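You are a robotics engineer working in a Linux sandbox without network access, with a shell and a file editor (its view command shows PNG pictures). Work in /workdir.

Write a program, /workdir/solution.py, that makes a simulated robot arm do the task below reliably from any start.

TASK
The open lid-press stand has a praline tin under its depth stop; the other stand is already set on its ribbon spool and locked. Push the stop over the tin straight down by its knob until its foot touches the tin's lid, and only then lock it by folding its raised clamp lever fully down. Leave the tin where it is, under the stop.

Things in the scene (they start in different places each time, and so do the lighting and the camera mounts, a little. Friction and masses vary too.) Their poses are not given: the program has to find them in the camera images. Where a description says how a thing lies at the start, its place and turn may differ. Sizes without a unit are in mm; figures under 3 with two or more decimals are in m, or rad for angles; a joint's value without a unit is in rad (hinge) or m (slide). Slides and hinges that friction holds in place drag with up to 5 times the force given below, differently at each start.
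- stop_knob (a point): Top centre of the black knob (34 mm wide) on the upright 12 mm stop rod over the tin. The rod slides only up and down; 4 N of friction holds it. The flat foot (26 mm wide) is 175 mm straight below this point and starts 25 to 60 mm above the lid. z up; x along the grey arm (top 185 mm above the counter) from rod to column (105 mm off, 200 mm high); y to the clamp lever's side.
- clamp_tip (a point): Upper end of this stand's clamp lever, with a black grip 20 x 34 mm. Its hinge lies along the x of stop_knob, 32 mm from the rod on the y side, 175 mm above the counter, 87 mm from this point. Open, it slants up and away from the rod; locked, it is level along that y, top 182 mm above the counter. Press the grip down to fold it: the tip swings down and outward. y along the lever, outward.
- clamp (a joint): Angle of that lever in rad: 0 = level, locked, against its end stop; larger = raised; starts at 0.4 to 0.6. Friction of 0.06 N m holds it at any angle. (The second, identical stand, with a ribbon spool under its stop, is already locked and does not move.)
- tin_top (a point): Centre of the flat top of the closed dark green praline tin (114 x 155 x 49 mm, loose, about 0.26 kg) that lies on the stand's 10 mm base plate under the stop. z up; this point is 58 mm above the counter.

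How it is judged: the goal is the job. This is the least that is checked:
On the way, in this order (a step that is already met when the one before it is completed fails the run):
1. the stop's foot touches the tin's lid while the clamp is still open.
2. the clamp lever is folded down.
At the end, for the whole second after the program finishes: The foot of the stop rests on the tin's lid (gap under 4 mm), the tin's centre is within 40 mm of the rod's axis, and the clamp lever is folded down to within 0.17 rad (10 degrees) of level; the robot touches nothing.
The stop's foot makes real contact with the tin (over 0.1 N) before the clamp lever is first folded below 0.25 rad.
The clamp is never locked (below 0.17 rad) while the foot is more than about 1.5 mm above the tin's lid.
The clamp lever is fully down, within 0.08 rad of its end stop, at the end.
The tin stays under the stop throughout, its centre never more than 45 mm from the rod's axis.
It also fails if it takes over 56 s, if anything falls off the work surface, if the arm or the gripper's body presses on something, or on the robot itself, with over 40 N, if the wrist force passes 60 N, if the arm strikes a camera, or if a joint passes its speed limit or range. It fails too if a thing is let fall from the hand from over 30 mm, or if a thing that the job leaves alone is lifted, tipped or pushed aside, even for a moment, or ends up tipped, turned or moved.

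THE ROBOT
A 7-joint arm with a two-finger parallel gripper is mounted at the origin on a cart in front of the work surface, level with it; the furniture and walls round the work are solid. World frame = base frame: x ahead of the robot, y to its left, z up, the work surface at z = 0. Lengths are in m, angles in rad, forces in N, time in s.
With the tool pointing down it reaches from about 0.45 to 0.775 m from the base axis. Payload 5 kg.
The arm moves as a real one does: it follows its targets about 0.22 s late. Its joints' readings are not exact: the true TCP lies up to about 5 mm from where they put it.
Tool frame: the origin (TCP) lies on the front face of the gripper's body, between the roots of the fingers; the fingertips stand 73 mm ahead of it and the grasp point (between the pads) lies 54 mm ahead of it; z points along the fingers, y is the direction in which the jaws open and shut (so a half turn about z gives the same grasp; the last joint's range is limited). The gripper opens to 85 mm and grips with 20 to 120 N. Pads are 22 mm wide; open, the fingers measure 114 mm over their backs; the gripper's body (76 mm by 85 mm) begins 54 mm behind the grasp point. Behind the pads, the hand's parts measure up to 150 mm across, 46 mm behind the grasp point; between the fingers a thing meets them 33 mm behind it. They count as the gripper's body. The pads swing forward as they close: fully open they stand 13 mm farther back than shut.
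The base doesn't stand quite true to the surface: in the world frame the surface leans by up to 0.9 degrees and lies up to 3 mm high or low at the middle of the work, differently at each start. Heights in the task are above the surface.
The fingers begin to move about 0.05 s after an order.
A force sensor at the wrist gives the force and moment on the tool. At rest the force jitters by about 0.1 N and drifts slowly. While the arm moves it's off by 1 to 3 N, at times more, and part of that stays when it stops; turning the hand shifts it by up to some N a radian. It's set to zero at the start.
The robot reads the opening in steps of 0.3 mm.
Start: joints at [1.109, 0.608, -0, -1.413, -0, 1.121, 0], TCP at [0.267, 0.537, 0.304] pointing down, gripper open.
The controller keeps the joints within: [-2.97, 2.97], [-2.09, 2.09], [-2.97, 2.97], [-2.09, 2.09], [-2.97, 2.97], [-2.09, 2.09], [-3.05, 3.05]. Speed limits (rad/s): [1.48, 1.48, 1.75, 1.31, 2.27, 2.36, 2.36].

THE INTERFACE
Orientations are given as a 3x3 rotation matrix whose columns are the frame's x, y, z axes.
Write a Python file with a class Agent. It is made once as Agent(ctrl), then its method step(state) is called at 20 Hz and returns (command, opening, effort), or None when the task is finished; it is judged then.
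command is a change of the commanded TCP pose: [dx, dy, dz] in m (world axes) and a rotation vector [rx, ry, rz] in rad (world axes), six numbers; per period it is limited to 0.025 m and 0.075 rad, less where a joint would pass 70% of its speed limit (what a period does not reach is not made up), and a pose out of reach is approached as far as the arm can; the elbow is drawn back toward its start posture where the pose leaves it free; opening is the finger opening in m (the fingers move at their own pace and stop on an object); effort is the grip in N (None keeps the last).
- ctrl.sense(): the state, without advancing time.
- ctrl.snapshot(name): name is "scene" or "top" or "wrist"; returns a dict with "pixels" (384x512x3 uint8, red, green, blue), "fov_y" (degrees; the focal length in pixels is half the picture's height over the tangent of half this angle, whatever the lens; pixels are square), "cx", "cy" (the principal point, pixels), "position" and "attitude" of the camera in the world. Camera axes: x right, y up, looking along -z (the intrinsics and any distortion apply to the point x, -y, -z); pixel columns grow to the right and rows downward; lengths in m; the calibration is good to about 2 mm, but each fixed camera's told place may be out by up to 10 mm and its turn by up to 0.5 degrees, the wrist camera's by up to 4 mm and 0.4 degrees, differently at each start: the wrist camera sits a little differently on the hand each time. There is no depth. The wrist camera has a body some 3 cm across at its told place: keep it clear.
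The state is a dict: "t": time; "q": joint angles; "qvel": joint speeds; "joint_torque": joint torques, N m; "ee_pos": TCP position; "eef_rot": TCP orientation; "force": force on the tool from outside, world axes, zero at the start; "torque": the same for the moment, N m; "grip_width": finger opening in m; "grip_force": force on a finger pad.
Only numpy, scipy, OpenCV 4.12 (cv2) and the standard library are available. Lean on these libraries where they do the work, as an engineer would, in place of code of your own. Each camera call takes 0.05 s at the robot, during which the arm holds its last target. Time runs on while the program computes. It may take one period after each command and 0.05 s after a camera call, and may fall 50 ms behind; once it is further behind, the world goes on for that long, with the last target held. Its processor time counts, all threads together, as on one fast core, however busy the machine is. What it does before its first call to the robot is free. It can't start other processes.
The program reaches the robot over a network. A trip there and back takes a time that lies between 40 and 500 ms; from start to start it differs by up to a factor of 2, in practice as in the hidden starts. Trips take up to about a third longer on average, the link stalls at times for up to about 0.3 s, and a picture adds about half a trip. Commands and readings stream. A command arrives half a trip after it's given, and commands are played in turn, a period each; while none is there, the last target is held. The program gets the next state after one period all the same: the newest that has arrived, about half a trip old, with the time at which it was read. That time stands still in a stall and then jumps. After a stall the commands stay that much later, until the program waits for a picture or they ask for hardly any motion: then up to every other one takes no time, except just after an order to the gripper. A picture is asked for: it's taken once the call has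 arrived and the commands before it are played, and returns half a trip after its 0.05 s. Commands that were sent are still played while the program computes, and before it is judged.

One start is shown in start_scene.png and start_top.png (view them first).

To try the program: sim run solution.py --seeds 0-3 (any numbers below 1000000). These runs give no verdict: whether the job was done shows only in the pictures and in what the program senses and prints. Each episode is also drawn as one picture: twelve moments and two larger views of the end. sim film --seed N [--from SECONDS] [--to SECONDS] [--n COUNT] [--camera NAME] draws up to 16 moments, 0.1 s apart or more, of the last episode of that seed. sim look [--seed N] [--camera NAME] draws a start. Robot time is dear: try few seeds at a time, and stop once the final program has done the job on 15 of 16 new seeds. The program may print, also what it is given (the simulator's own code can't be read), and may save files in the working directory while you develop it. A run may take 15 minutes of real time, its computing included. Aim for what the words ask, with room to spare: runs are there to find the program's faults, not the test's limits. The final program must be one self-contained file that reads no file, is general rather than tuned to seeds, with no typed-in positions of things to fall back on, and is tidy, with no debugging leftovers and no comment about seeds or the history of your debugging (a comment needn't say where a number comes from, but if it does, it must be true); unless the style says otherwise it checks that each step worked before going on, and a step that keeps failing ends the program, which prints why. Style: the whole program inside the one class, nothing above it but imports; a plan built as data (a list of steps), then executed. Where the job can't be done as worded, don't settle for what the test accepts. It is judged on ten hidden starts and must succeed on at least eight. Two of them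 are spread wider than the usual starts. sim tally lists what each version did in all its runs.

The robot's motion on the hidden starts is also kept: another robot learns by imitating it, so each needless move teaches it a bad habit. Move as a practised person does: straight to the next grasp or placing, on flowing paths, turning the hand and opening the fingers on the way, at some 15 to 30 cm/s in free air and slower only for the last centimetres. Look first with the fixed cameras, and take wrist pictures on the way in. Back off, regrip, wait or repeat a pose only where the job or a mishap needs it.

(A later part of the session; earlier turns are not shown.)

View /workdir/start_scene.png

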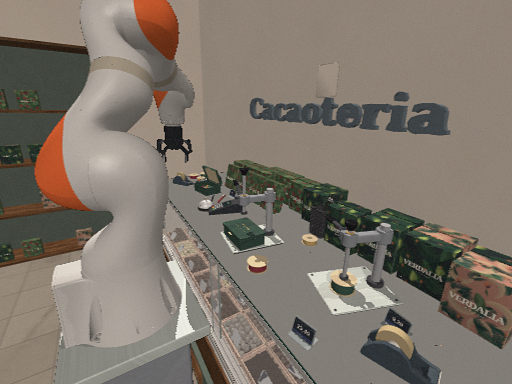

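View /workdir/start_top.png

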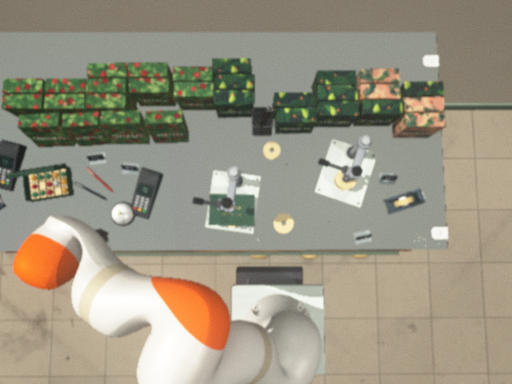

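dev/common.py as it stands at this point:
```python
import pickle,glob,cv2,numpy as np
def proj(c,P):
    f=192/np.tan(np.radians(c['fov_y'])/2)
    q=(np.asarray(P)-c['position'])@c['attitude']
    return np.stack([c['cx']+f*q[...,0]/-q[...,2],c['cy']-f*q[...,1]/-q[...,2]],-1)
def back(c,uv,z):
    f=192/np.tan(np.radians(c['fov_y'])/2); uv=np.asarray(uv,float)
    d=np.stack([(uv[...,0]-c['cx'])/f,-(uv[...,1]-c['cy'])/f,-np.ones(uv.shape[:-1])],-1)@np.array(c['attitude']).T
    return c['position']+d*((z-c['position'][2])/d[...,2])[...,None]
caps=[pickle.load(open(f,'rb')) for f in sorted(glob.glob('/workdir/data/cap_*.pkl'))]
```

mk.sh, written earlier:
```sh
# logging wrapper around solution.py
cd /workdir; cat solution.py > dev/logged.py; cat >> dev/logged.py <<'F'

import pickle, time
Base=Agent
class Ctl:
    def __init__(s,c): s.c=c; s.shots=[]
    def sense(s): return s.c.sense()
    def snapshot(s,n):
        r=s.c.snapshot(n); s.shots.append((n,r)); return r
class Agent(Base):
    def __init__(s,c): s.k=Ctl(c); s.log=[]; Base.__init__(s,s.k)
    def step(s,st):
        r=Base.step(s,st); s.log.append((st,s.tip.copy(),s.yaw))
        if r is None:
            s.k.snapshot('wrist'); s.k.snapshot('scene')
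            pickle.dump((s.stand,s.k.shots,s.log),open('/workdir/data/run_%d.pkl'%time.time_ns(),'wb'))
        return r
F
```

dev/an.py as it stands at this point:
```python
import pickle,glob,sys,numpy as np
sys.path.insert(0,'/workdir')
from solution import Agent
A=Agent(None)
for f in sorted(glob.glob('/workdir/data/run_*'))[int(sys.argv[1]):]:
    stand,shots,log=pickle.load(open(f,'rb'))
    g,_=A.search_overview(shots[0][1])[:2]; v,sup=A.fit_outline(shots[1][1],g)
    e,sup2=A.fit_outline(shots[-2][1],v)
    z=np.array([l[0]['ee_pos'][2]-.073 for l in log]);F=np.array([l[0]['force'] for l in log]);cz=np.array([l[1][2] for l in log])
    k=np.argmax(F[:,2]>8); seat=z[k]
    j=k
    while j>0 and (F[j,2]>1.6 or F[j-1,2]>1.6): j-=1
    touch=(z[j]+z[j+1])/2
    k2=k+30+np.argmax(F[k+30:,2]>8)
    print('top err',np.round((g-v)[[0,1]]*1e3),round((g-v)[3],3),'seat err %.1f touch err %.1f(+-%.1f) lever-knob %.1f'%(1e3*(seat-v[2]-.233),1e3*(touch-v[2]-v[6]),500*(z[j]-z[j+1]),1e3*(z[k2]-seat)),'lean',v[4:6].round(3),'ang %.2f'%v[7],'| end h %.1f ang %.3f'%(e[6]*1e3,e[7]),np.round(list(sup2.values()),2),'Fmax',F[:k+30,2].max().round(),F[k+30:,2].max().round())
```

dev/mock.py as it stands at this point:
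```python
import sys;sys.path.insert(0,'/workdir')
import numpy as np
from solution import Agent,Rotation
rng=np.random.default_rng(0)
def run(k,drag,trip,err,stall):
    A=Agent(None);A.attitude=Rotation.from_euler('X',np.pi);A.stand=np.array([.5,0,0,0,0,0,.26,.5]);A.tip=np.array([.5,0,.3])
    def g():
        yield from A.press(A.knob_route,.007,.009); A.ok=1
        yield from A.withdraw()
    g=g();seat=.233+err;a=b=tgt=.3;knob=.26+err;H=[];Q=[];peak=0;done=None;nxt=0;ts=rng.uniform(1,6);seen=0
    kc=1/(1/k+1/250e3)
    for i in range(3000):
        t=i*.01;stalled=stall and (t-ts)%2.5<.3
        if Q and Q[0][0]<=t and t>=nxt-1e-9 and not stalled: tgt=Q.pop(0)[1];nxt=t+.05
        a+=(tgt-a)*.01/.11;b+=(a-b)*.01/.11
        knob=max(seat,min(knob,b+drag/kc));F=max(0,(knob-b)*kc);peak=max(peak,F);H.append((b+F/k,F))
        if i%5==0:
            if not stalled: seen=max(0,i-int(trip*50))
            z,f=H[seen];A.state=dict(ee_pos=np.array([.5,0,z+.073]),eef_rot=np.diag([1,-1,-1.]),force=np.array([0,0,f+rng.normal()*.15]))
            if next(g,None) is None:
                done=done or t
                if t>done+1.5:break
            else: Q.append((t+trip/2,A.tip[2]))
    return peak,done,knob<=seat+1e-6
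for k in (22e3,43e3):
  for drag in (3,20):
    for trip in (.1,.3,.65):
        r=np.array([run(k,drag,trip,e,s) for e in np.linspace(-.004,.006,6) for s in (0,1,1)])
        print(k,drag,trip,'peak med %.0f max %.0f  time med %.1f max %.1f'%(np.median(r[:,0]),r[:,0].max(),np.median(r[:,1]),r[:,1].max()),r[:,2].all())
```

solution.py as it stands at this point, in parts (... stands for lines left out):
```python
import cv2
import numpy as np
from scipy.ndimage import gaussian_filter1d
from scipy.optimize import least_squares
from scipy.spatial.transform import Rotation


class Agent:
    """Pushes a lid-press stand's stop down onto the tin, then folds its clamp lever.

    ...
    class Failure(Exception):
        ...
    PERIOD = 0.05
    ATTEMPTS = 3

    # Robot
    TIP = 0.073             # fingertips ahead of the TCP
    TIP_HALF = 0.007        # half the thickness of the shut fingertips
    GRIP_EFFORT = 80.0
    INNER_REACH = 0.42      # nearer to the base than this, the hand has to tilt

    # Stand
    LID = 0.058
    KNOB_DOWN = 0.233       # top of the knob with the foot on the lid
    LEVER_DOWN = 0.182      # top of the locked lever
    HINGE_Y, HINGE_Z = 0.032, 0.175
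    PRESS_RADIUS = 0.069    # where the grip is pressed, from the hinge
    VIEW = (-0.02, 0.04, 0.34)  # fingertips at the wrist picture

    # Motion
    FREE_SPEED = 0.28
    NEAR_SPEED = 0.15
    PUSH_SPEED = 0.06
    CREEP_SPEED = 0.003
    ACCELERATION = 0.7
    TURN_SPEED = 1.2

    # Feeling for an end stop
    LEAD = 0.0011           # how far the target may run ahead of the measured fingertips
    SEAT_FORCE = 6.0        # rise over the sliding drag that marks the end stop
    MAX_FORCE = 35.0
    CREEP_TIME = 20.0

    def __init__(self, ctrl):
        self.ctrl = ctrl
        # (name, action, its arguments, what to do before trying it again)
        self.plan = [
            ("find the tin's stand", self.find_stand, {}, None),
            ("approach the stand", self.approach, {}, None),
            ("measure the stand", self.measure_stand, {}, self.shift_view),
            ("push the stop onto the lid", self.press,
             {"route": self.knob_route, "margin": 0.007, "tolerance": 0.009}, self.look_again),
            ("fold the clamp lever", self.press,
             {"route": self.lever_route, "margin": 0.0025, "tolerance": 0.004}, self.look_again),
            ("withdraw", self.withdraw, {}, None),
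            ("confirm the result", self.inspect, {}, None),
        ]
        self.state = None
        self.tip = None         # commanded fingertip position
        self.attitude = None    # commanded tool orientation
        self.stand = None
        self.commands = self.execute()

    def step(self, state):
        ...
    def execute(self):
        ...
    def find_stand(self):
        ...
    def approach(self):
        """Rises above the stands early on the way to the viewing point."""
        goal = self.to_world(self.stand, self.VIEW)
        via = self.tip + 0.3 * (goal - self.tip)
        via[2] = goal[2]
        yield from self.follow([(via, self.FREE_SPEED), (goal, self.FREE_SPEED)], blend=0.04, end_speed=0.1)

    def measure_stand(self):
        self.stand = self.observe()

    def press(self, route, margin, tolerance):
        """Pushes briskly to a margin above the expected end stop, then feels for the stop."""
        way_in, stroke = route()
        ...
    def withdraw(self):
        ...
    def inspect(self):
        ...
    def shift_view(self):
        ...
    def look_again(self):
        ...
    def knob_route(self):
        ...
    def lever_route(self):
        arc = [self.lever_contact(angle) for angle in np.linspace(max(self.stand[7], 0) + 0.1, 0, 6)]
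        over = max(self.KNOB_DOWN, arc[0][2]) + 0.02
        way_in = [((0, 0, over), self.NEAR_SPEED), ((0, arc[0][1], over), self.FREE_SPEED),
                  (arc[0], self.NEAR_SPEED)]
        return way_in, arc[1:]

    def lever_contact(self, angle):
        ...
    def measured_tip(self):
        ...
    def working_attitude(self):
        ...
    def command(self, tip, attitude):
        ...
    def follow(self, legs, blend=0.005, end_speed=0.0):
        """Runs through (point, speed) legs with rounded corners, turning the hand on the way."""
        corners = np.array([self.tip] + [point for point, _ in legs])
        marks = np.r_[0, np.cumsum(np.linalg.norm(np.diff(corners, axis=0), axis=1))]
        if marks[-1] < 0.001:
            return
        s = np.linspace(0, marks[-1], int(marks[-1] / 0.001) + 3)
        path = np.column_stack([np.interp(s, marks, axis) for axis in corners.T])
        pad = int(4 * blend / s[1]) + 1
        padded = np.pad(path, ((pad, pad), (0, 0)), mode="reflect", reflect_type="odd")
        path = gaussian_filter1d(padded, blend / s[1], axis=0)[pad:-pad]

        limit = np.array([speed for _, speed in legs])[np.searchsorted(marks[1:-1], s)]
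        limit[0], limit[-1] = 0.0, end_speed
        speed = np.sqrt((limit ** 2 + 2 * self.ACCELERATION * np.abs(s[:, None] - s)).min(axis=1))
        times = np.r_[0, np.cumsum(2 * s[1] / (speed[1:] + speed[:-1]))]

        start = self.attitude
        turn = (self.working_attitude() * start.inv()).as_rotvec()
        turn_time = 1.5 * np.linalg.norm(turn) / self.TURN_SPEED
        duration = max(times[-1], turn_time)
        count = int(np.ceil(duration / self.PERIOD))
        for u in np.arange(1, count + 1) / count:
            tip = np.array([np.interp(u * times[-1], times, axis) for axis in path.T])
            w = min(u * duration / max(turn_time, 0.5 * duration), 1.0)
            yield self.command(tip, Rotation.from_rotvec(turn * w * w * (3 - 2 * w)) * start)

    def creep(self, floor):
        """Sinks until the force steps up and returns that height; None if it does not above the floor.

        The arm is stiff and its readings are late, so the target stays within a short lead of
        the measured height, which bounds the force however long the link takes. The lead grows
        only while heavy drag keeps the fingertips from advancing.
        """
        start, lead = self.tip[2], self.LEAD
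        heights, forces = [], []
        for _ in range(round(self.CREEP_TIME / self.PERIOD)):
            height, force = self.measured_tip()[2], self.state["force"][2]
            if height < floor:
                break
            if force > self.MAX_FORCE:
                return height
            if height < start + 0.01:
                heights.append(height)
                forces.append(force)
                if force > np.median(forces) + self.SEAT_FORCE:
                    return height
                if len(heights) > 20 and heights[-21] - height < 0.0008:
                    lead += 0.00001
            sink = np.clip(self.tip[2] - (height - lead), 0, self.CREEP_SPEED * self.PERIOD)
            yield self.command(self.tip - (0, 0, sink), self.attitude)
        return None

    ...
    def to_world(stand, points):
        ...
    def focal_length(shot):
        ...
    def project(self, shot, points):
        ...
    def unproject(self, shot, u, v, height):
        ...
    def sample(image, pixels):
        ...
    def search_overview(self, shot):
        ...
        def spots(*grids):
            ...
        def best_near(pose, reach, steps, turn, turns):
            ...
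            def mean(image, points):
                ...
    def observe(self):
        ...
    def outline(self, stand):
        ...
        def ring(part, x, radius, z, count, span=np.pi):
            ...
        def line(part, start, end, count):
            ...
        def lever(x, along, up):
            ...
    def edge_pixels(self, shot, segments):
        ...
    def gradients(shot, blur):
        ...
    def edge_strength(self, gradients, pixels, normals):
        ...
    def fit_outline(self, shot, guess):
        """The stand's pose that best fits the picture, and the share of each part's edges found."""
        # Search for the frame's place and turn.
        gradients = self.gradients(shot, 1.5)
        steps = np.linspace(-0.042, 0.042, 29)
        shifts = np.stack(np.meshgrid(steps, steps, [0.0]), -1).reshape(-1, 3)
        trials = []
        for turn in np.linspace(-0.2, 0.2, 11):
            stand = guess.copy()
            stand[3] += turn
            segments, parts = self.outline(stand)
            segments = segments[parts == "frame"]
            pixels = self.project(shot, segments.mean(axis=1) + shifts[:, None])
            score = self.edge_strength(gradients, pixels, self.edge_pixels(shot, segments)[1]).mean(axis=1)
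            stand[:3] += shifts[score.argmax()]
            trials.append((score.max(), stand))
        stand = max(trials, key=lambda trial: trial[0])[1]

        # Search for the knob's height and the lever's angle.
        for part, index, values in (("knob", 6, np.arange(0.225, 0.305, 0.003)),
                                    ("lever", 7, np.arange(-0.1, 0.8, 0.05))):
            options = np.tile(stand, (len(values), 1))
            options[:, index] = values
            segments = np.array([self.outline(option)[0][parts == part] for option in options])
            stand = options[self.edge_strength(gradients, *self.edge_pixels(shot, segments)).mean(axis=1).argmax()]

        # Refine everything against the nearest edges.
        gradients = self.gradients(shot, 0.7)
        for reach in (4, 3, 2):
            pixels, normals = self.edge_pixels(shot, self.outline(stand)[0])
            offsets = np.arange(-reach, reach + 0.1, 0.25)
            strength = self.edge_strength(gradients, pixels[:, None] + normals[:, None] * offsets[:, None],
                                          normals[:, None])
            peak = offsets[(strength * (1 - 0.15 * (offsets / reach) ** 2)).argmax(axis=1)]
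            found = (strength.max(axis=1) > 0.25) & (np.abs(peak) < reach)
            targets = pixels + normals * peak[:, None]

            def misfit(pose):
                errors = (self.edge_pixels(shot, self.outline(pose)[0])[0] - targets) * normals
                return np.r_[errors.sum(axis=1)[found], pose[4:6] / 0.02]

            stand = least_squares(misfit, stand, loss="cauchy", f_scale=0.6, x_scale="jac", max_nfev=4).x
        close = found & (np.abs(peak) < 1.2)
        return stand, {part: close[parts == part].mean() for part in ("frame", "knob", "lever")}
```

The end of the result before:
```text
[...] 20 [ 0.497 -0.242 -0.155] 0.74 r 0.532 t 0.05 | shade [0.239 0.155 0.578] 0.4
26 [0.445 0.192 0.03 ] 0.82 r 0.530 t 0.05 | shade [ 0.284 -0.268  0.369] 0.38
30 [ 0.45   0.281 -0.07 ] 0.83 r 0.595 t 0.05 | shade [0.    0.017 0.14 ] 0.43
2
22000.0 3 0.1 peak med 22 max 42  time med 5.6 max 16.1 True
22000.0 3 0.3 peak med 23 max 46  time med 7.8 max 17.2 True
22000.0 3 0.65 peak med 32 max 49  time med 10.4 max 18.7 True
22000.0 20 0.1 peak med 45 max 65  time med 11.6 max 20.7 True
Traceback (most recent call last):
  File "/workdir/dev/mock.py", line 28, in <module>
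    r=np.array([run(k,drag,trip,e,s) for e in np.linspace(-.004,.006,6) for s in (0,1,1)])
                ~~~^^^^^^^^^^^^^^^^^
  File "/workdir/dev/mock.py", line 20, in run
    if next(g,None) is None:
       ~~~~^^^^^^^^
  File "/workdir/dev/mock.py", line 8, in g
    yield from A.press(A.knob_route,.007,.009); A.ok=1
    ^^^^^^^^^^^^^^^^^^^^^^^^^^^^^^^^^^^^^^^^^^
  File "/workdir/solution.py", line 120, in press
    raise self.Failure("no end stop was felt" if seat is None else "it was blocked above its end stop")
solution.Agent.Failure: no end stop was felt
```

```bash
cd /workdir; python3 - <<'E'
s=open('solution.py').read()
s=s.replace('''                if len(heights) > 20 and heights[-21] - height < 0.0008:
                    lead += 0.00001
''','').replace("                heights.append(height)\n","").replace("        heights, forces = [], []\n","        forces = []\n")
open('solution.py','w').write(s)
E
sh dev/mk.sh; for s in 21 11 13 6; do sim run dev/logged.py --seeds $s | head -5; done; python3 dev/an.py -4
cat > dev/k.py <<'E'
import pickle,glob,sys,numpy as np
for f in sorted(glob.glob('/workdir/data/run_*'))[int(sys.argv[1]):]:
    stand,shots,log=pickle.load(open(f,'rb'))
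    z=np.array([l[0]['ee_pos'][2]-.073 for l in log]);F=np.array([l[0]['force'][2] for l in log]);t=np.array([l[0]['t'] for l in log])
    k=np.argmax(F>8);k2=k+30+np.argmax(F[k+30:]>8)
    for j in (k,k2):
        v=-np.polyfit(t[j-16:j-3],z[j-16:j-3],1)[0];m=j+np.argmax(F[j:j+15]);w=slice(j-1,max(j+2,m-1))
        df=np.polyfit(t[w],F[w],1)[0];dz=-np.polyfit(t[w],z[w],1)[0]
        print('r %.3f v %.2f k_total %.1f k_arm %.1f peak %.0f drag %.1f t %.1f'%(np.hypot(*log[j][0]['ee_pos'][:2]),v*1e3,df/v/1e3,df/(v-dz)/1e3,F[m],np.median(F[j-16:j-3]),t[j]),end=' | ')
    print()
E
python3 dev/k.py 0
```

```text
seed 21: ran (18.0 s, 0.23 s of it while the program computed)
  peaks (forces smoothed over 0.04 s; joint_speed as a share of its limit): {'wrist_N': 27.63, 'joint_speed': 0.51}
  printed:
    Done: the stop is on the lid and the clamp is locked.
seed 21 drawn, picture: /workdir/pics/film_50_21.png
seed 11: ran (19.12 s, 0.24 s of it while the program computed)
  peaks (forces smoothed over 0.04 s; joint_speed as a share of its limit): {'wrist_N': 29.0, 'joint_speed': 0.34}
  printed:
    Done: the stop is on the lid and the clamp is locked.
seed 11 drawn, picture: /workdir/pics/film_51_11.png
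seed 13: ran (16.3 s, 0.23 s of it while the program computed)
  peaks (forces smoothed over 0.04 s; joint_speed as a share of its limit): {'wrist_N': 31.35, 'joint_speed': 0.39}
  printed:
    Done: the stop is on the lid and the clamp is locked.
seed 13 drawn, picture: /workdir/pics/film_52_13.png
seed 6: ran (16.14 s, 0.26 s of it while the program computed)
  peaks (forces smoothed over 0.04 s; joint_speed as a share of its limit): {'wrist_N': 24.7, 'joint_speed': 0.43}
  printed:
    Done: the stop is on the lid and the clamp is locked.
seed 6 drawn, picture: /workdir/pics/film_53_6.png
top err [ 8. 12.] 0.019 seat err -1.7 touch err 1.9(+-2.1) lever-knob -52.8 lean [-0.004 -0.001] ang 0.65 | end h 235.5 ang 0.085 [0.46 0.88 0.61] Fmax 26.0 15.0
top err [-6.  6.] 0.001 seat err -6.2 touch err 11.5(+-1.3) lever-knob -51.7 lean [-0. -0.] ang -0.25 | end h 232.2 ang 0.001 [0.68 0.97 0.68] Fmax 30.0 19.0
top err [12.  6.] 0.025 seat err -1.1 touch err -0.9(+-1.6) lever-knob -50.8 lean [-0.002 -0.   ] ang 0.61 | end h 236.1 ang 0.052 [0.75 0.81 0.84] Fmax 32.0 21.0
top err [-0. -0.] 0.018 seat err -1.2 touch err -2.7(+-2.4) lever-knob -51.6 lean [0.    0.001] ang 0.58 | end h 235.5 ang 0.022 [0.74 0.88 0.79] Fmax 25.0 15.0
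r 0.513 v 1.85 k_total 25.8 k_arm 34.1 peak 25 drag 2.8 t 9.5 | r 0.442 v 2.03 k_total 14.6 k_arm 35.7 peak 18 drag 2.8 t 14.1 | 
r 0.446 v 1.74 k_total 34.6 k_arm 47.8 peak 33 drag 2.8 t 7.8 | r 0.519 v 2.12 k_total 15.7 k_arm 31.7 peak 16 drag 1.5 t 13.2 | 
r 0.476 v 1.97 k_total 27.0 k_arm 34.8 peak 24 drag 2.6 t 9.2 | r 0.564 v 1.68 k_total 15.4 k_arm 39.3 peak 16 drag 4.0 t 15.3 | 
r 0.507 v 1.86 k_total 28.6 k_arm 40.1 peak 25 drag 2.4 t 8.8 | r 0.476 v 2.19 k_total 16.5 k_arm 45.0 peak 19 drag 3.1 t 13.4 | 
r 0.583 v 1.75 k_total 17.8 k_arm 21.6 peak 26 drag 2.8 t 10.1 | r 0.670 v 1.76 k_total 12.1 k_arm 22.4 peak 15 drag 4.0 t 15.4 | 
r 0.425 v 1.92 k_total 32.9 k_arm 51.3 peak 30 drag 2.8 t 11.7 | r 0.492 v 1.44 k_total 20.2 k_arm 64.9 peak 19 drag 4.6 t 16.4 | 
r 0.457 v 2.02 k_total 33.4 k_arm 45.0 peak 32 drag 2.7 t 9.9 | r 0.437 v 2.14 k_total 15.2 k_arm 33.9 peak 21 drag 4.3 t 13.7 | 
r 0.583 v 1.92 k_total 22.3 k_arm 28.0 peak 25 drag 2.9 t 9.1 | r 0.657 v 2.00 k_total 12.1 k_arm 24.7 peak 15 drag 2.2 t 13.5 |
```

```bash
cd /workdir; cat > dev/ov.py <<'E'
from common import *
import sys;sys.path.insert(0,'/workdir')
from solution import Agent
A=Agent(None);rows=[[],[]]
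for f in sorted(glob.glob('/workdir/data/run_*'))[int(sys.argv[1]):][:4]:
    stand,shots,log=pickle.load(open(f,'rb'))
    v,_=A.search_overview(shots[0][1])
    for r,c in zip(rows,(shots[1][1],shots[-2][1])):
        v,sup=A.fit_outline(c,v);print(v.round(4).tolist(),np.round(list(sup.values()),2))
        im=cv2.resize(c['pixels'][...,::-1],None,fx=2,fy=2,interpolation=cv2.INTER_CUBIC)
        for p in proj(c,A.outline(v)[0].mean(1)): cv2.circle(im,tuple(np.int32(p*2+1)),1,(0,0,255),-1)
        r.append(im[:560,360:900])
cv2.imwrite('data/w.png',np.vstack([np.hstack(r) for r in rows]))
E
python3 dev/ov.py -4
```

View /workdir/data/w.png

```text
[0.5469, 0.1997, -0.0025, -0.6474, -0.0038, -0.0006, 0.2793, 0.6473] [0.84 1.   0.89]
[0.5466, 0.2024, -0.0034, -0.6721, -0.0039, 0.0021, 0.2355, 0.0846] [0.46 0.88 0.61]
[0.3739, 0.2014, -0.0003, -0.1453, -0.0004, -0.0002, 0.2641, -0.2477] [0.63 0.97 0.66]
[0.3707, 0.2063, -0.0033, -0.1786, -0.0146, 0.0176, 0.2322, 0.001] [0.68 0.97 0.68]
[0.4208, -0.1781, -0.0025, -0.0947, -0.0022, -0.0002, 0.2776, 0.608] [0.92 1.   0.89]
[0.4204, -0.1775, -0.0035, -0.0901, -0.0045, -0.0048, 0.2361, 0.0515] [0.75 0.81 0.84]
[0.5465, 0.2034, -0.0007, -0.3971, 0.0001, 0.0011, 0.2601, 0.5844] [0.91 1.   1.  ]
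[0.5463, 0.2034, -0.0018, -0.3951, -0.0002, -0.0023, 0.2355, 0.0219] [0.74 0.88 0.79]
```

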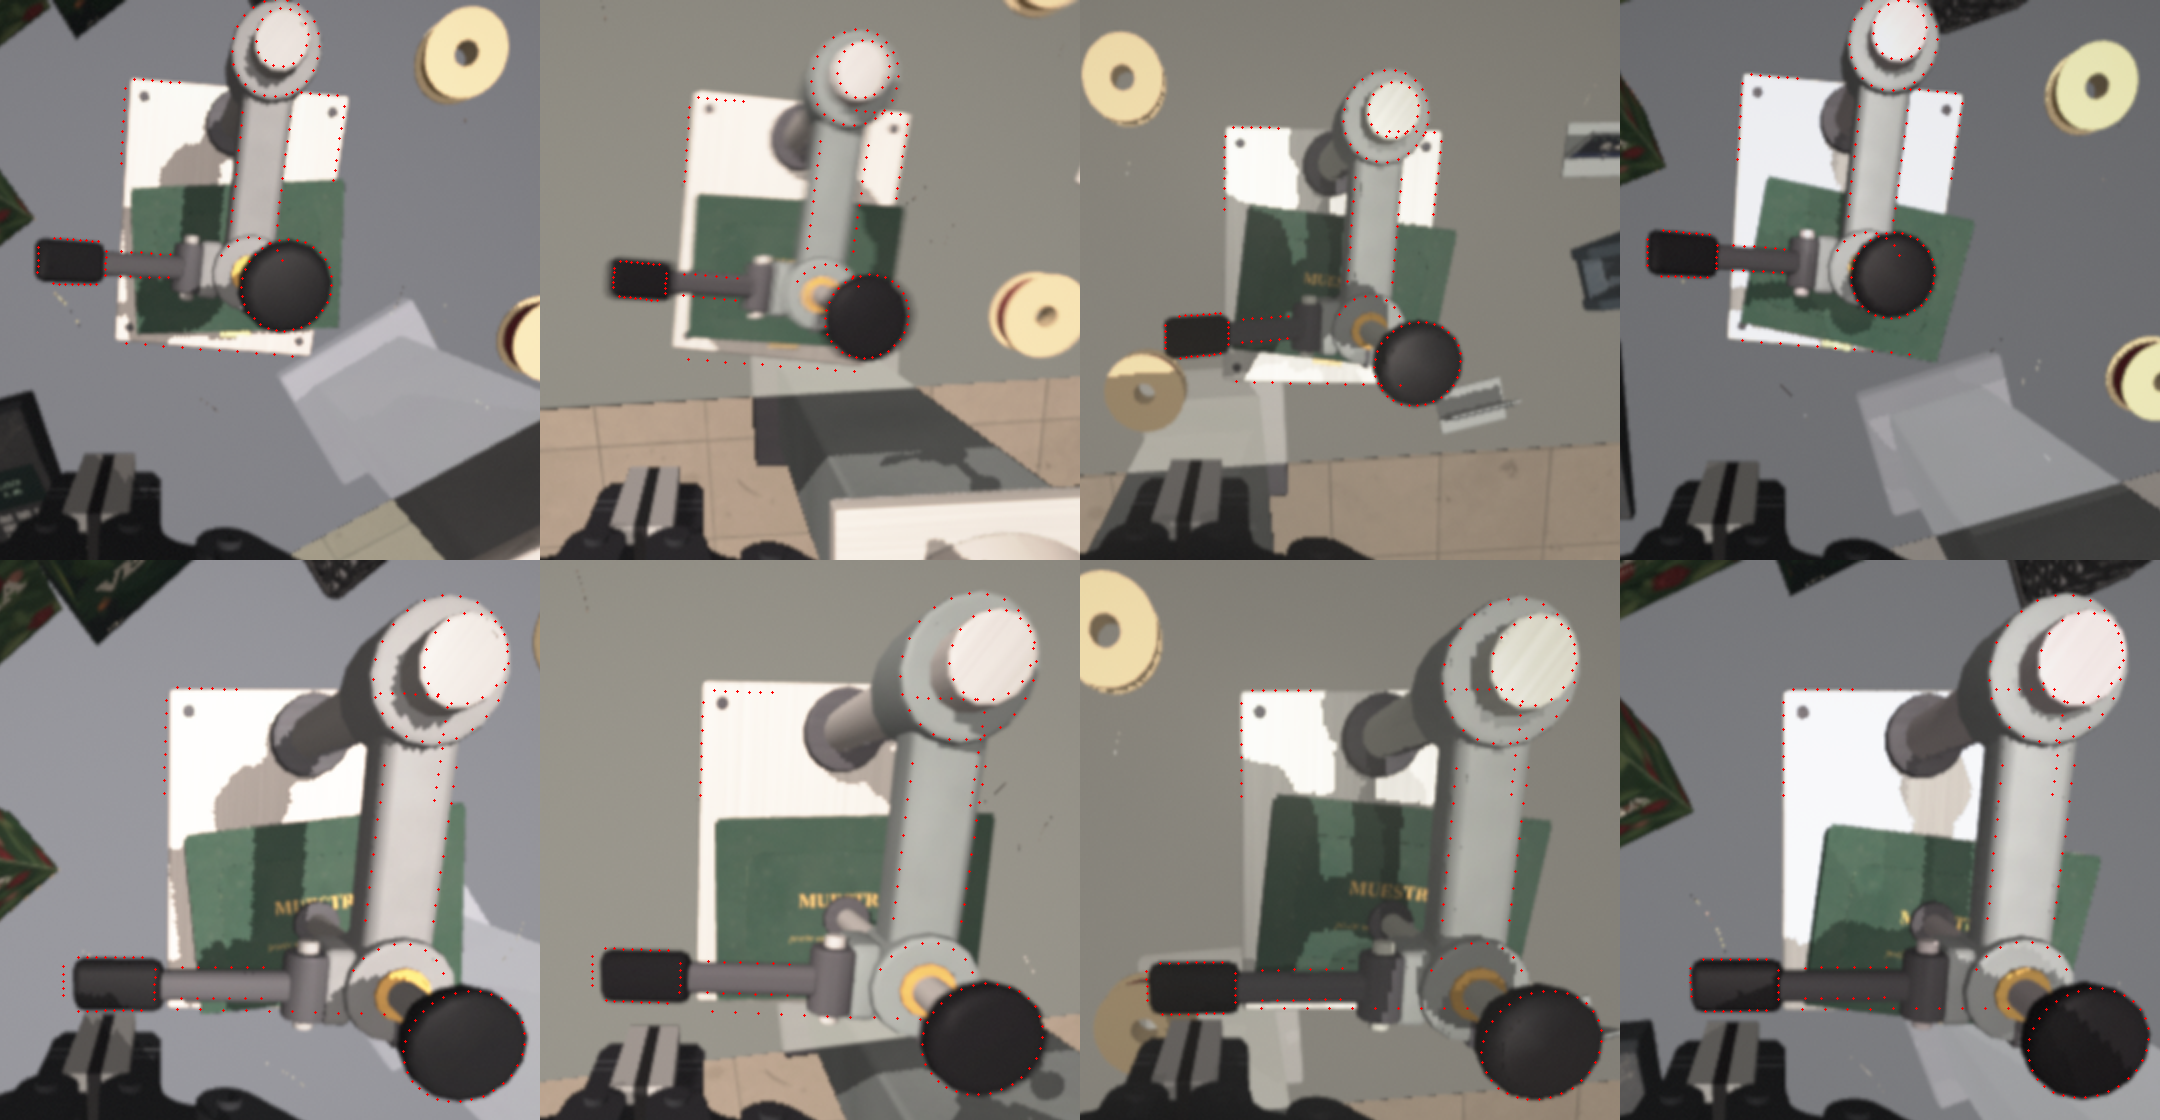

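```bash
cd /workdir; python3 - <<'E'
s=open('solution.py').read()
a=s.index("        # Refine everything")
s=s[:a]+'''        # Refine everything against the nearest edges by reweighted least squares, with little lean.
        gradients = self.gradients(shot, 0.8)
        upright = np.eye(8)[4:6] / 0.01
        for reach in (6, 4, 3, 2):
            pixels, normals = self.edge_pixels(shot, self.outline(stand)[0])
            offsets = np.arange(-reach, reach + 0.1, 0.25)
            strength = self.edge_strength(gradients, pixels[:, None] + normals[:, None] * offsets[:, None],
                                          normals[:, None])
            peak = offsets[(strength * (1 - 0.15 * (offsets / reach) ** 2)).argmax(axis=1)]
            found = (strength.max(axis=1) > 0.25) & (np.abs(peak) < reach)
            slopes = approx_fprime(
                stand, lambda pose: (self.edge_pixels(shot, self.outline(pose)[0])[0] * normals).sum(axis=1), 1e-6)
            change = np.zeros(8)
            for scale in np.geomspace(reach, reach / 4, 6):
                weights = found / np.hypot(1, (slopes @ change - peak) / scale)
                change = np.linalg.lstsq(np.vstack([slopes * weights[:, None], upright]),
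                                         np.r_[peak * weights, -upright @ stand], rcond=None)[0]
            stand = stand + change
        close = found & (np.abs(slopes @ change - peak) < 1.0)
        return stand, {part: close[parts == part].mean() for part in ("frame", "knob", "lever")}
'''
s=s.replace("import least_squares","import approx_fprime")
s=s.replace("VIEW = (-0.02, 0.04, 0.34)","VIEW = (-0.012, 0.04, 0.34)")
a=s.index('        """Rises above the stands');b=s.index("    def measure_stand")
s=s[:a]+'''        """Rises above the stands early on the way, and eases in so that the picture is sharp."""
        goal = self.to_world(self.stand, self.VIEW)
        via = self.tip + 0.3 * (goal - self.tip)
        via[2] = goal[2]
        near = goal + 0.025 * (via - goal) / max(np.linalg.norm(via - goal), 0.05)
        yield from self.follow([(via, self.FREE_SPEED), (near, self.FREE_SPEED), (goal, self.PICTURE_SPEED)],
                               blend=0.04)

'''+s[b:]
s=s.replace("    PUSH_SPEED =","    PICTURE_SPEED = 0.08\n    PUSH_SPEED =")
s=s.replace("np.linspace(max(self.stand[7], 0) + 0.1, 0, 6)","np.linspace(self.LEVER_CLEAR, 0, 6)")
s=s.replace("    PRESS_RADIUS =","    LEVER_CLEAR = 0.67      # an angle above the highest open lever\n    PRESS_RADIUS =")
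s=s.replace('''        duration = max(times[-1], turn_time)
''','''        duration = max(times[-1], turn_time)
''')
s=s.replace("    LEAD = 0.0011           # how far the target may run ahead of the measured fingertips\n","    STIFFNESS = 9000.0      # over the reach squared: the arm's vertical stiffness in N/m\n    LEAD_FORCE = 40.0       # force if the arm were stopped dead with the target at its full lead\n")
s=s.replace('''        the measured height, which bounds the force however long the link takes. The lead grows
        only while heavy drag keeps the fingertips from advancing.
''','''        the measured height, which bounds the force however long the link takes.
''')
s=s.replace("        start, lead = self.tip[2], self.LEAD\n        forces = []\n","        start, forces, drag = self.tip[2], [], 0.0\n        stiffness = self.STIFFNESS / np.sum(self.tip[:2] ** 2)\n")
s=s.replace('''                if force > np.median(forces) + self.SEAT_FORCE:
                    return height
''','''                drag = np.median(forces)
                if force > drag + self.SEAT_FORCE:
                    return height
            lead = (self.LEAD_FORCE + 0.3 * drag) / stiffness
''')
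open('solution.py','w').write(s)
s=open('dev/mock.py').read()
s=s.replace("A.tip=np.array([.5,0,.3])","r=(9000/k)**.5;A.stand[0]=r;A.tip=np.array([r,0,.3])").replace("[.5,0,z+.073]","[r,0,z+.073]").replace("(22e3,43e3)","(22e3,50e3)").replace("nxt=t+.05","nxt=t+(.03 if len(Q)>trip*10+1 else .05)")
open('dev/mock.py','w').write(s)
E
python3 dev/mock.py; python3 dev/an.py 0;python3 dev/ov.py -4
```

View /workdir/data/w.png

```text
22000.0 3 0.1 peak med 22 max 25  time med 4.5 max 6.5 True
22000.0 3 0.3 peak med 31 max 35  time med 5.1 max 7.2 True
22000.0 3 0.65 peak med 35 max 38  time med 6.7 max 10.2 True
22000.0 20 0.1 peak med 35 max 41  time med 5.0 max 7.4 True
22000.0 20 0.3 peak med 40 max 44  time med 6.4 max 9.8 True
22000.0 20 0.65 peak med 43 max 44  time med 9.0 max 13.8 True
50000.0 3 0.1 peak med 24 max 32  time med 5.5 max 9.2 True
50000.0 3 0.3 peak med 29 max 32  time med 7.6 max 12.5 True
50000.0 3 0.65 peak med 32 max 34  time med 10.9 max 18.2 True
50000.0 20 0.1 peak med 36 max 40  time med 7.4 max 12.8 True
50000.0 20 0.3 peak med 39 max 42  time med 10.2 max 18.1 True
top err [-6. 10.] -0.03 seat err 0.9 touch err -0.7(+-1.4) lever-knob -50.3 lean [0.002 0.011] ang 0.51 | end h 235.4 ang 0.033 [0.75 0.72 0.87] Fmax 25.0 18.0
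top err [12.  5.] 0.008 seat err 3.3 touch err 2.2(+-1.5) lever-knob -50.3 lean [ 0.011 -0.008] ang 0.51 | end h 235.0 ang 0.029 [0.73 0.69 1.  ] Fmax 33.0 16.0
top err [ 9. -2.] 0.019 seat err 1.0 touch err 2.6(+-1.2) lever-knob -50.8 lean [ 0.014 -0.004] ang 0.57 | end h 234.3 ang 0.006 [0.65 0.72 1.  ] Fmax 24.0 16.0
top err [-2. -9.] 0.006 seat err 1.4 touch err 3.6(+-2.6) lever-knob -50.7 lean [ 0.002 -0.022] ang 0.57 | end h 233.5 ang -0.027 [0.58 0.72 0.97] Fmax 25.0 19.0
top err [ 9. 15.] 0.022 seat err 1.1 touch err 0.4(+-2.1) lever-knob -52.8 lean [-0.017 -0.006] ang 0.58 | end h 235.3 ang 0.012 [0.73 0.94 0.84] Fmax 26.0 15.0
top err [-11.   9.] -0.006 seat err 2.2 touch err 11.8(+-1.3) lever-knob -51.7 lean [-0.011 -0.023] ang -0.11 | end h 235.0 ang 0.020 [0.75 0.72 0.84] Fmax 30.0 19.0
top err [11.  7.] 0.019 seat err -0.4 touch err 0.4(+-1.6) lever-knob -50.8 lean [-0.003 -0.003] ang 0.59 | end h 235.6 ang 0.034 [0.72 0.81 0.92] Fmax 32.0 21.0
top err [-0. -0.] 0.019 seat err -0.9 touch err -2.8(+-2.4) lever-knob -51.6 lean [-0.     0.001] ang 0.58 | end h 235.3 ang 0.012 [0.73 0.88 0.79] Fmax 25.0 15.0
[0.5458, 0.1969, -0.0053, -0.6497, -0.0167, -0.0058, 0.2836, 0.5843] [0.92 1.   0.95]
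[0.545, 0.1981, -0.005, -0.6487, -0.0162, -0.0068, 0.2353, 0.0123] [0.73 0.94 0.84]
[0.3789, 0.1983, -0.0087, -0.1385, -0.0106, -0.0225, 0.2722, -0.107] [0.78 0.97 0.82]
[0.378, 0.2032, -0.0087, -0.1611, -0.0117, -0.0217, 0.235, 0.0204] [0.75 0.72 0.84]
[0.4213, -0.179, -0.0032, -0.0889, -0.0035, -0.0028, 0.2771, 0.5908] [0.92 1.   0.89]
[0.4205, -0.1779, -0.0035, -0.0873, -0.0055, -0.0059, 0.2356, 0.034] [0.72 0.81 0.92]
[0.5465, 0.2034, -0.001, -0.398, -0.0002, 0.0009, 0.2605, 0.5848] [0.88 1.   0.95]
[0.546, 0.2035, -0.0013, -0.3952, -0.0002, -0.0012, 0.2353, 0.0123] [0.73 0.88 0.79]
Traceback (most recent call last):
  File "/workdir/dev/mock.py", line 28, in <module>
    r=np.array([run(k,drag,trip,e,s) for e in np.linspace(-.004,.006,6) for s in (0,1,1)])
                ~~~^^^^^^^^^^^^^^^^^
  File "/workdir/dev/mock.py", line 20, in run
    if next(g,None) is None:
       ~~~~^^^^^^^^
  File "/workdir/dev/mock.py", line 8, in g
    yield from A.press(A.knob_route,.007,.009); A.ok=1
    ^^^^^^^^^^^^^^^^^^^^^^^^^^^^^^^^^^^^^^^^^^
  File "/workdir/solution.py", line 125, in press
    raise self.Failure("no end stop was felt" if seat is None else "it was blocked above its end stop")
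solution.Agent.Failure: no end stop was felt
```

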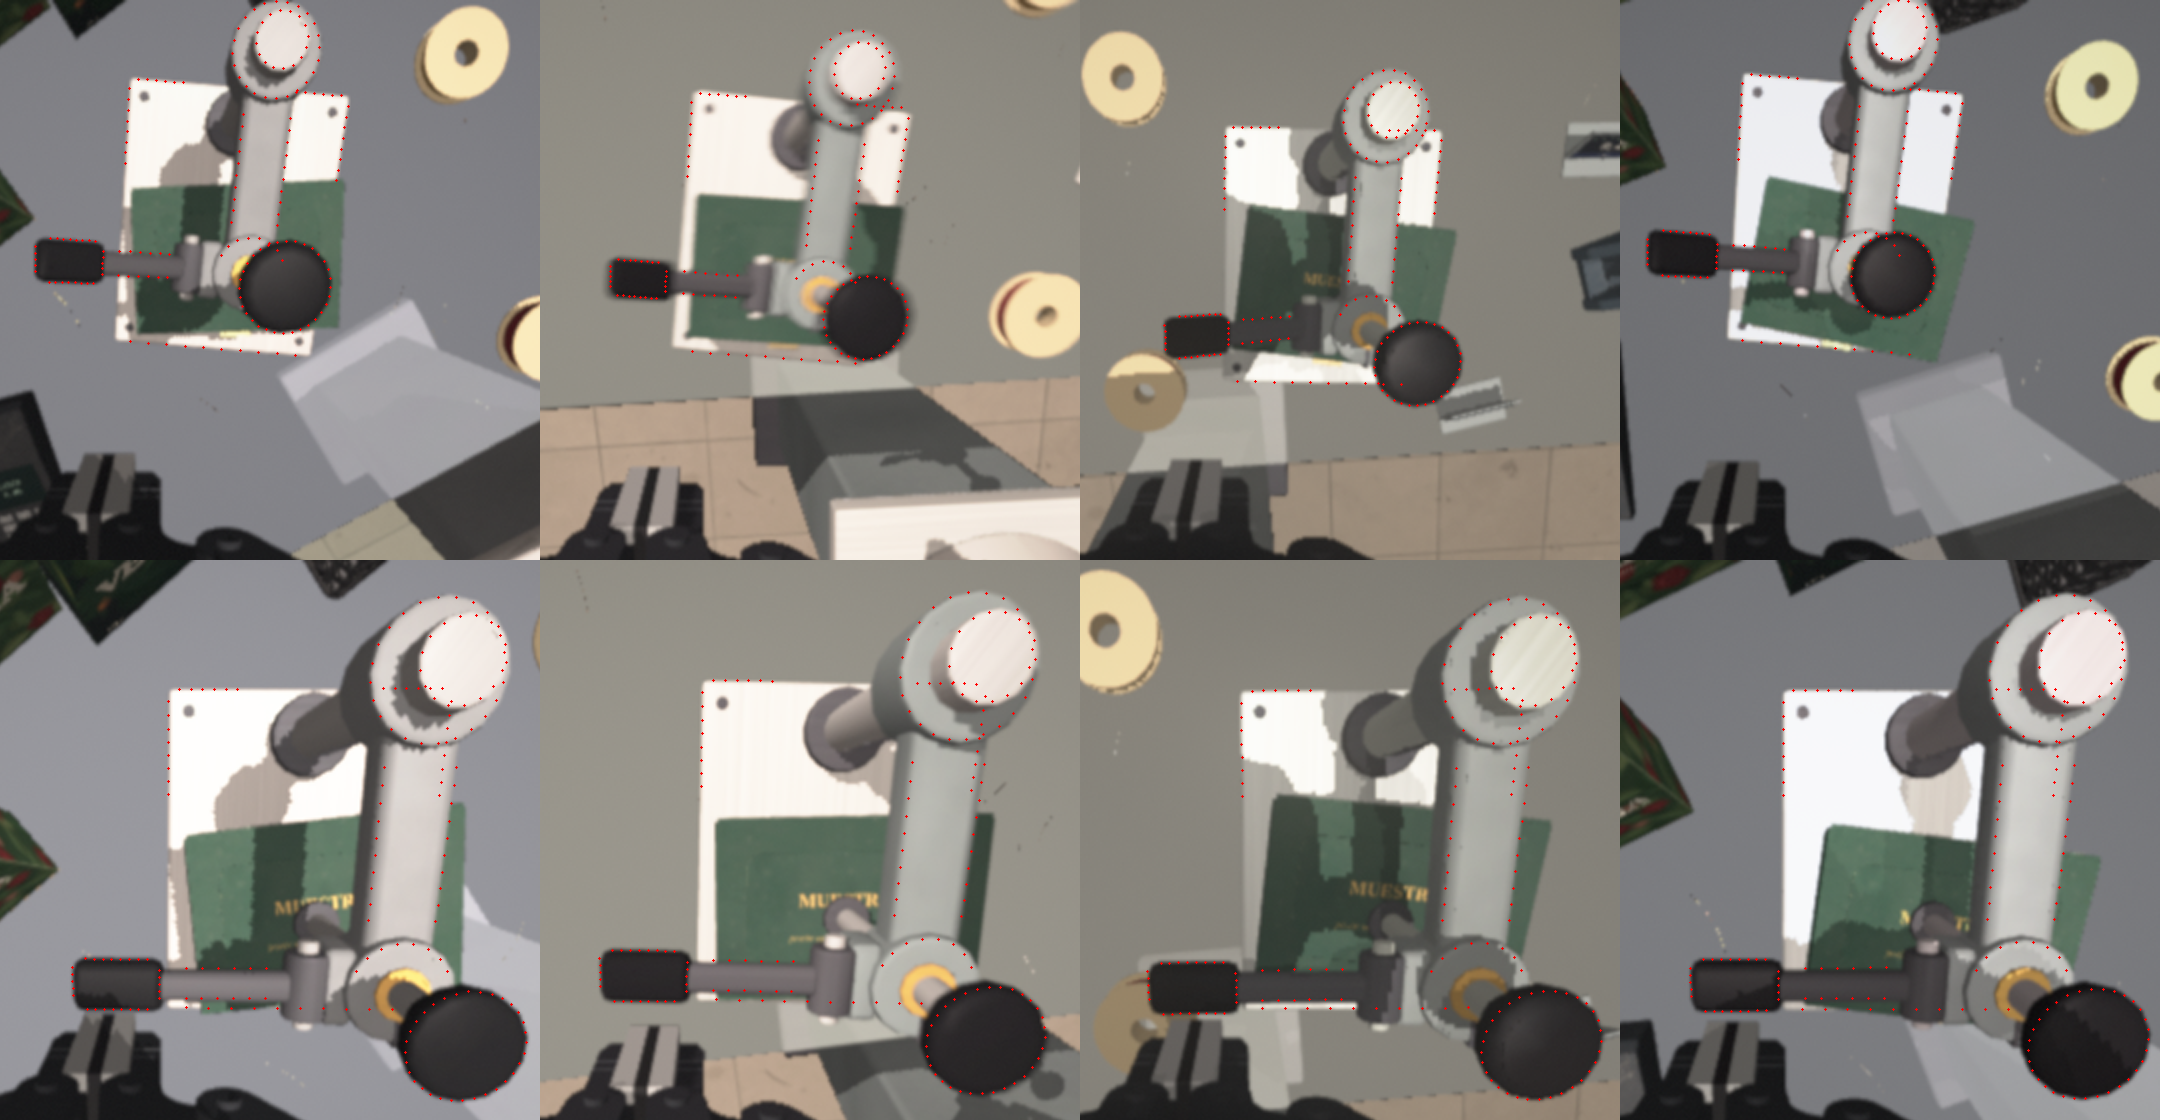

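```bash
cd /workdir; sed -i 's/CREEP_TIME = 20.0/CREEP_TIME = 30.0/; s/"margin": 0.0025/"margin": 0.002/' solution.py; python3 dev/mock.py | tail -1; sh dev/mk.sh; sed 's/INNER_REACH = 0.42/INNER_REACH = 0.49/' dev/logged.py > dev/tilt.py
for s in 11 10 20; do sim run dev/logged.py --seeds $s | head -5; done; sim run dev/tilt.py --seeds 1; python3 dev/an.py -4; python3 dev/k.py -4;python3 dev/ov.py -4
```

View /workdir/data/w.png

```text
50000.0 20 0.65 peak med 41 max 42  time med 15.0 max 25.7 True
seed 11: ran (15.11 s, 0.23 s of it while the program computed)
  peaks (forces smoothed over 0.04 s; joint_speed as a share of its limit): {'wrist_N': 25.29, 'joint_speed': 0.32}
  printed:
    Done: the stop is on the lid and the clamp is locked.
seed 11 drawn, picture: /workdir/pics/film_54_11.png
seed 10: ran (12.19 s, 0.2 s of it while the program computed)
  peaks (forces smoothed over 0.04 s; joint_speed as a share of its limit): {'wrist_N': 27.38, 'joint_speed': 0.37}
  printed:
    Done: the stop is on the lid and the clamp is locked.
seed 10 drawn, picture: /workdir/pics/film_55_10.png
seed 20: ran (17.2 s, 0.21 s of it while the program computed)
  peaks (forces smoothed over 0.04 s; joint_speed as a share of its limit): {'wrist_N': 29.55, 'joint_speed': 0.41}
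  printed:
    Done: the stop is on the lid and the clamp is locked.
seed 20 drawn, picture: /workdir/pics/film_56_20.png
seed 1: ran (14.77 s, 0.21 s of it while the program computed)
  peaks (forces smoothed over 0.04 s; joint_speed as a share of its limit): {'wrist_N': 21.23, 'joint_speed': 0.36}
  printed:
    Done: the stop is on the lid and the clamp is locked.
seed 1 drawn, picture: /workdir/pics/film_57_1.png
1 run
top err [-11.   5.] 0.022 seat err 3.5 touch err 10.4(+-7.9) lever-knob -51.8 lean [-0.007 -0.018] ang 0.47 | end h 234.6 ang 0.007 [0.71 0.72 0.79] Fmax 26.0 20.0
top err [5. 2.] 0.013 seat err 5.7 touch err 6.9(+-1.8) lever-knob -51.0 lean [ 0.006 -0.003] ang 0.57 | end h 235.8 ang 0.061 [0.68 0.84 0.89] Fmax 27.0 19.0
top err [ 1. -8.] -0.013 seat err 0.0 touch err 0.1(+-1.5) lever-knob -51.7 lean [-0.013 -0.011] ang 0.41 | end h 234.0 ang 0.014 [0.7  0.72 0.95] Fmax 30.0 20.0
top err [-7. 10.] -0.034 seat err 0.8 touch err 0.6(+-1.3) lever-knob -50.2 lean [0.002 0.009] ang 0.49 | end h 236.8 ang 0.044 [0.67 0.78 0.87] Fmax 21.0 15.0
r 0.427 v 1.48 k_total 37.3 k_arm 56.7 peak 26 drag 2.7 t 7.8 | r 0.497 v 1.73 k_total 18.6 k_arm 53.6 peak 20 drag 4.4 t 12.4 | 
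r 0.511 v 1.21 k_total 34.0 k_arm 50.3 peak 27 drag 2.6 t 5.8 | r 0.584 v 2.45 k_total 15.9 k_arm 40.7 peak 19 drag 1.9 t 9.7 | 
r 0.546 v 1.98 k_total 24.9 k_arm 34.6 peak 30 drag 2.7 t 10.7 | r 0.525 v 2.38 k_total 16.3 k_arm 38.2 peak 20 drag 4.1 t 14.7 | 
r 0.525 v 2.26 k_total 17.5 k_arm 34.7 peak 21 drag 2.9 t 8.8 | r 0.454 v 1.73 k_total 12.4 k_arm 36.4 peak 15 drag 2.9 t 12.2 | 
[0.3788, 0.2029, -0.01, -0.1662, -0.0069, -0.0181, 0.2811, 0.4684] [0.9  1.   0.87]
[0.3777, 0.2042, -0.0085, -0.162, -0.0078, -0.0201, 0.2346, 0.0071] [0.71 0.72 0.79]
[0.4315, 0.2767, -0.0061, -0.1671, 0.0063, -0.0034, 0.2668, 0.5737] [0.89 1.   0.84]
[0.4302, 0.2771, -0.0058, -0.1706, 0.0073, -0.0025, 0.2358, 0.0614] [0.68 0.84 0.89]
[0.4965, -0.2333, 0.0009, -0.1417, -0.0128, -0.0105, 0.2873, 0.4128] [0.82 1.   0.87]
[0.4964, -0.2328, 0.0018, -0.1438, -0.0161, -0.0103, 0.234, 0.0145] [0.7  0.72 0.95]
[0.4675, -0.2083, -0.0045, 0.4334, 0.0022, 0.0089, 0.2665, 0.4851] [0.86 1.   0.84]
[0.4682, -0.2071, -0.0055, 0.4339, 0.0021, 0.0033, 0.2368, 0.0435] [0.67 0.78 0.87]
```

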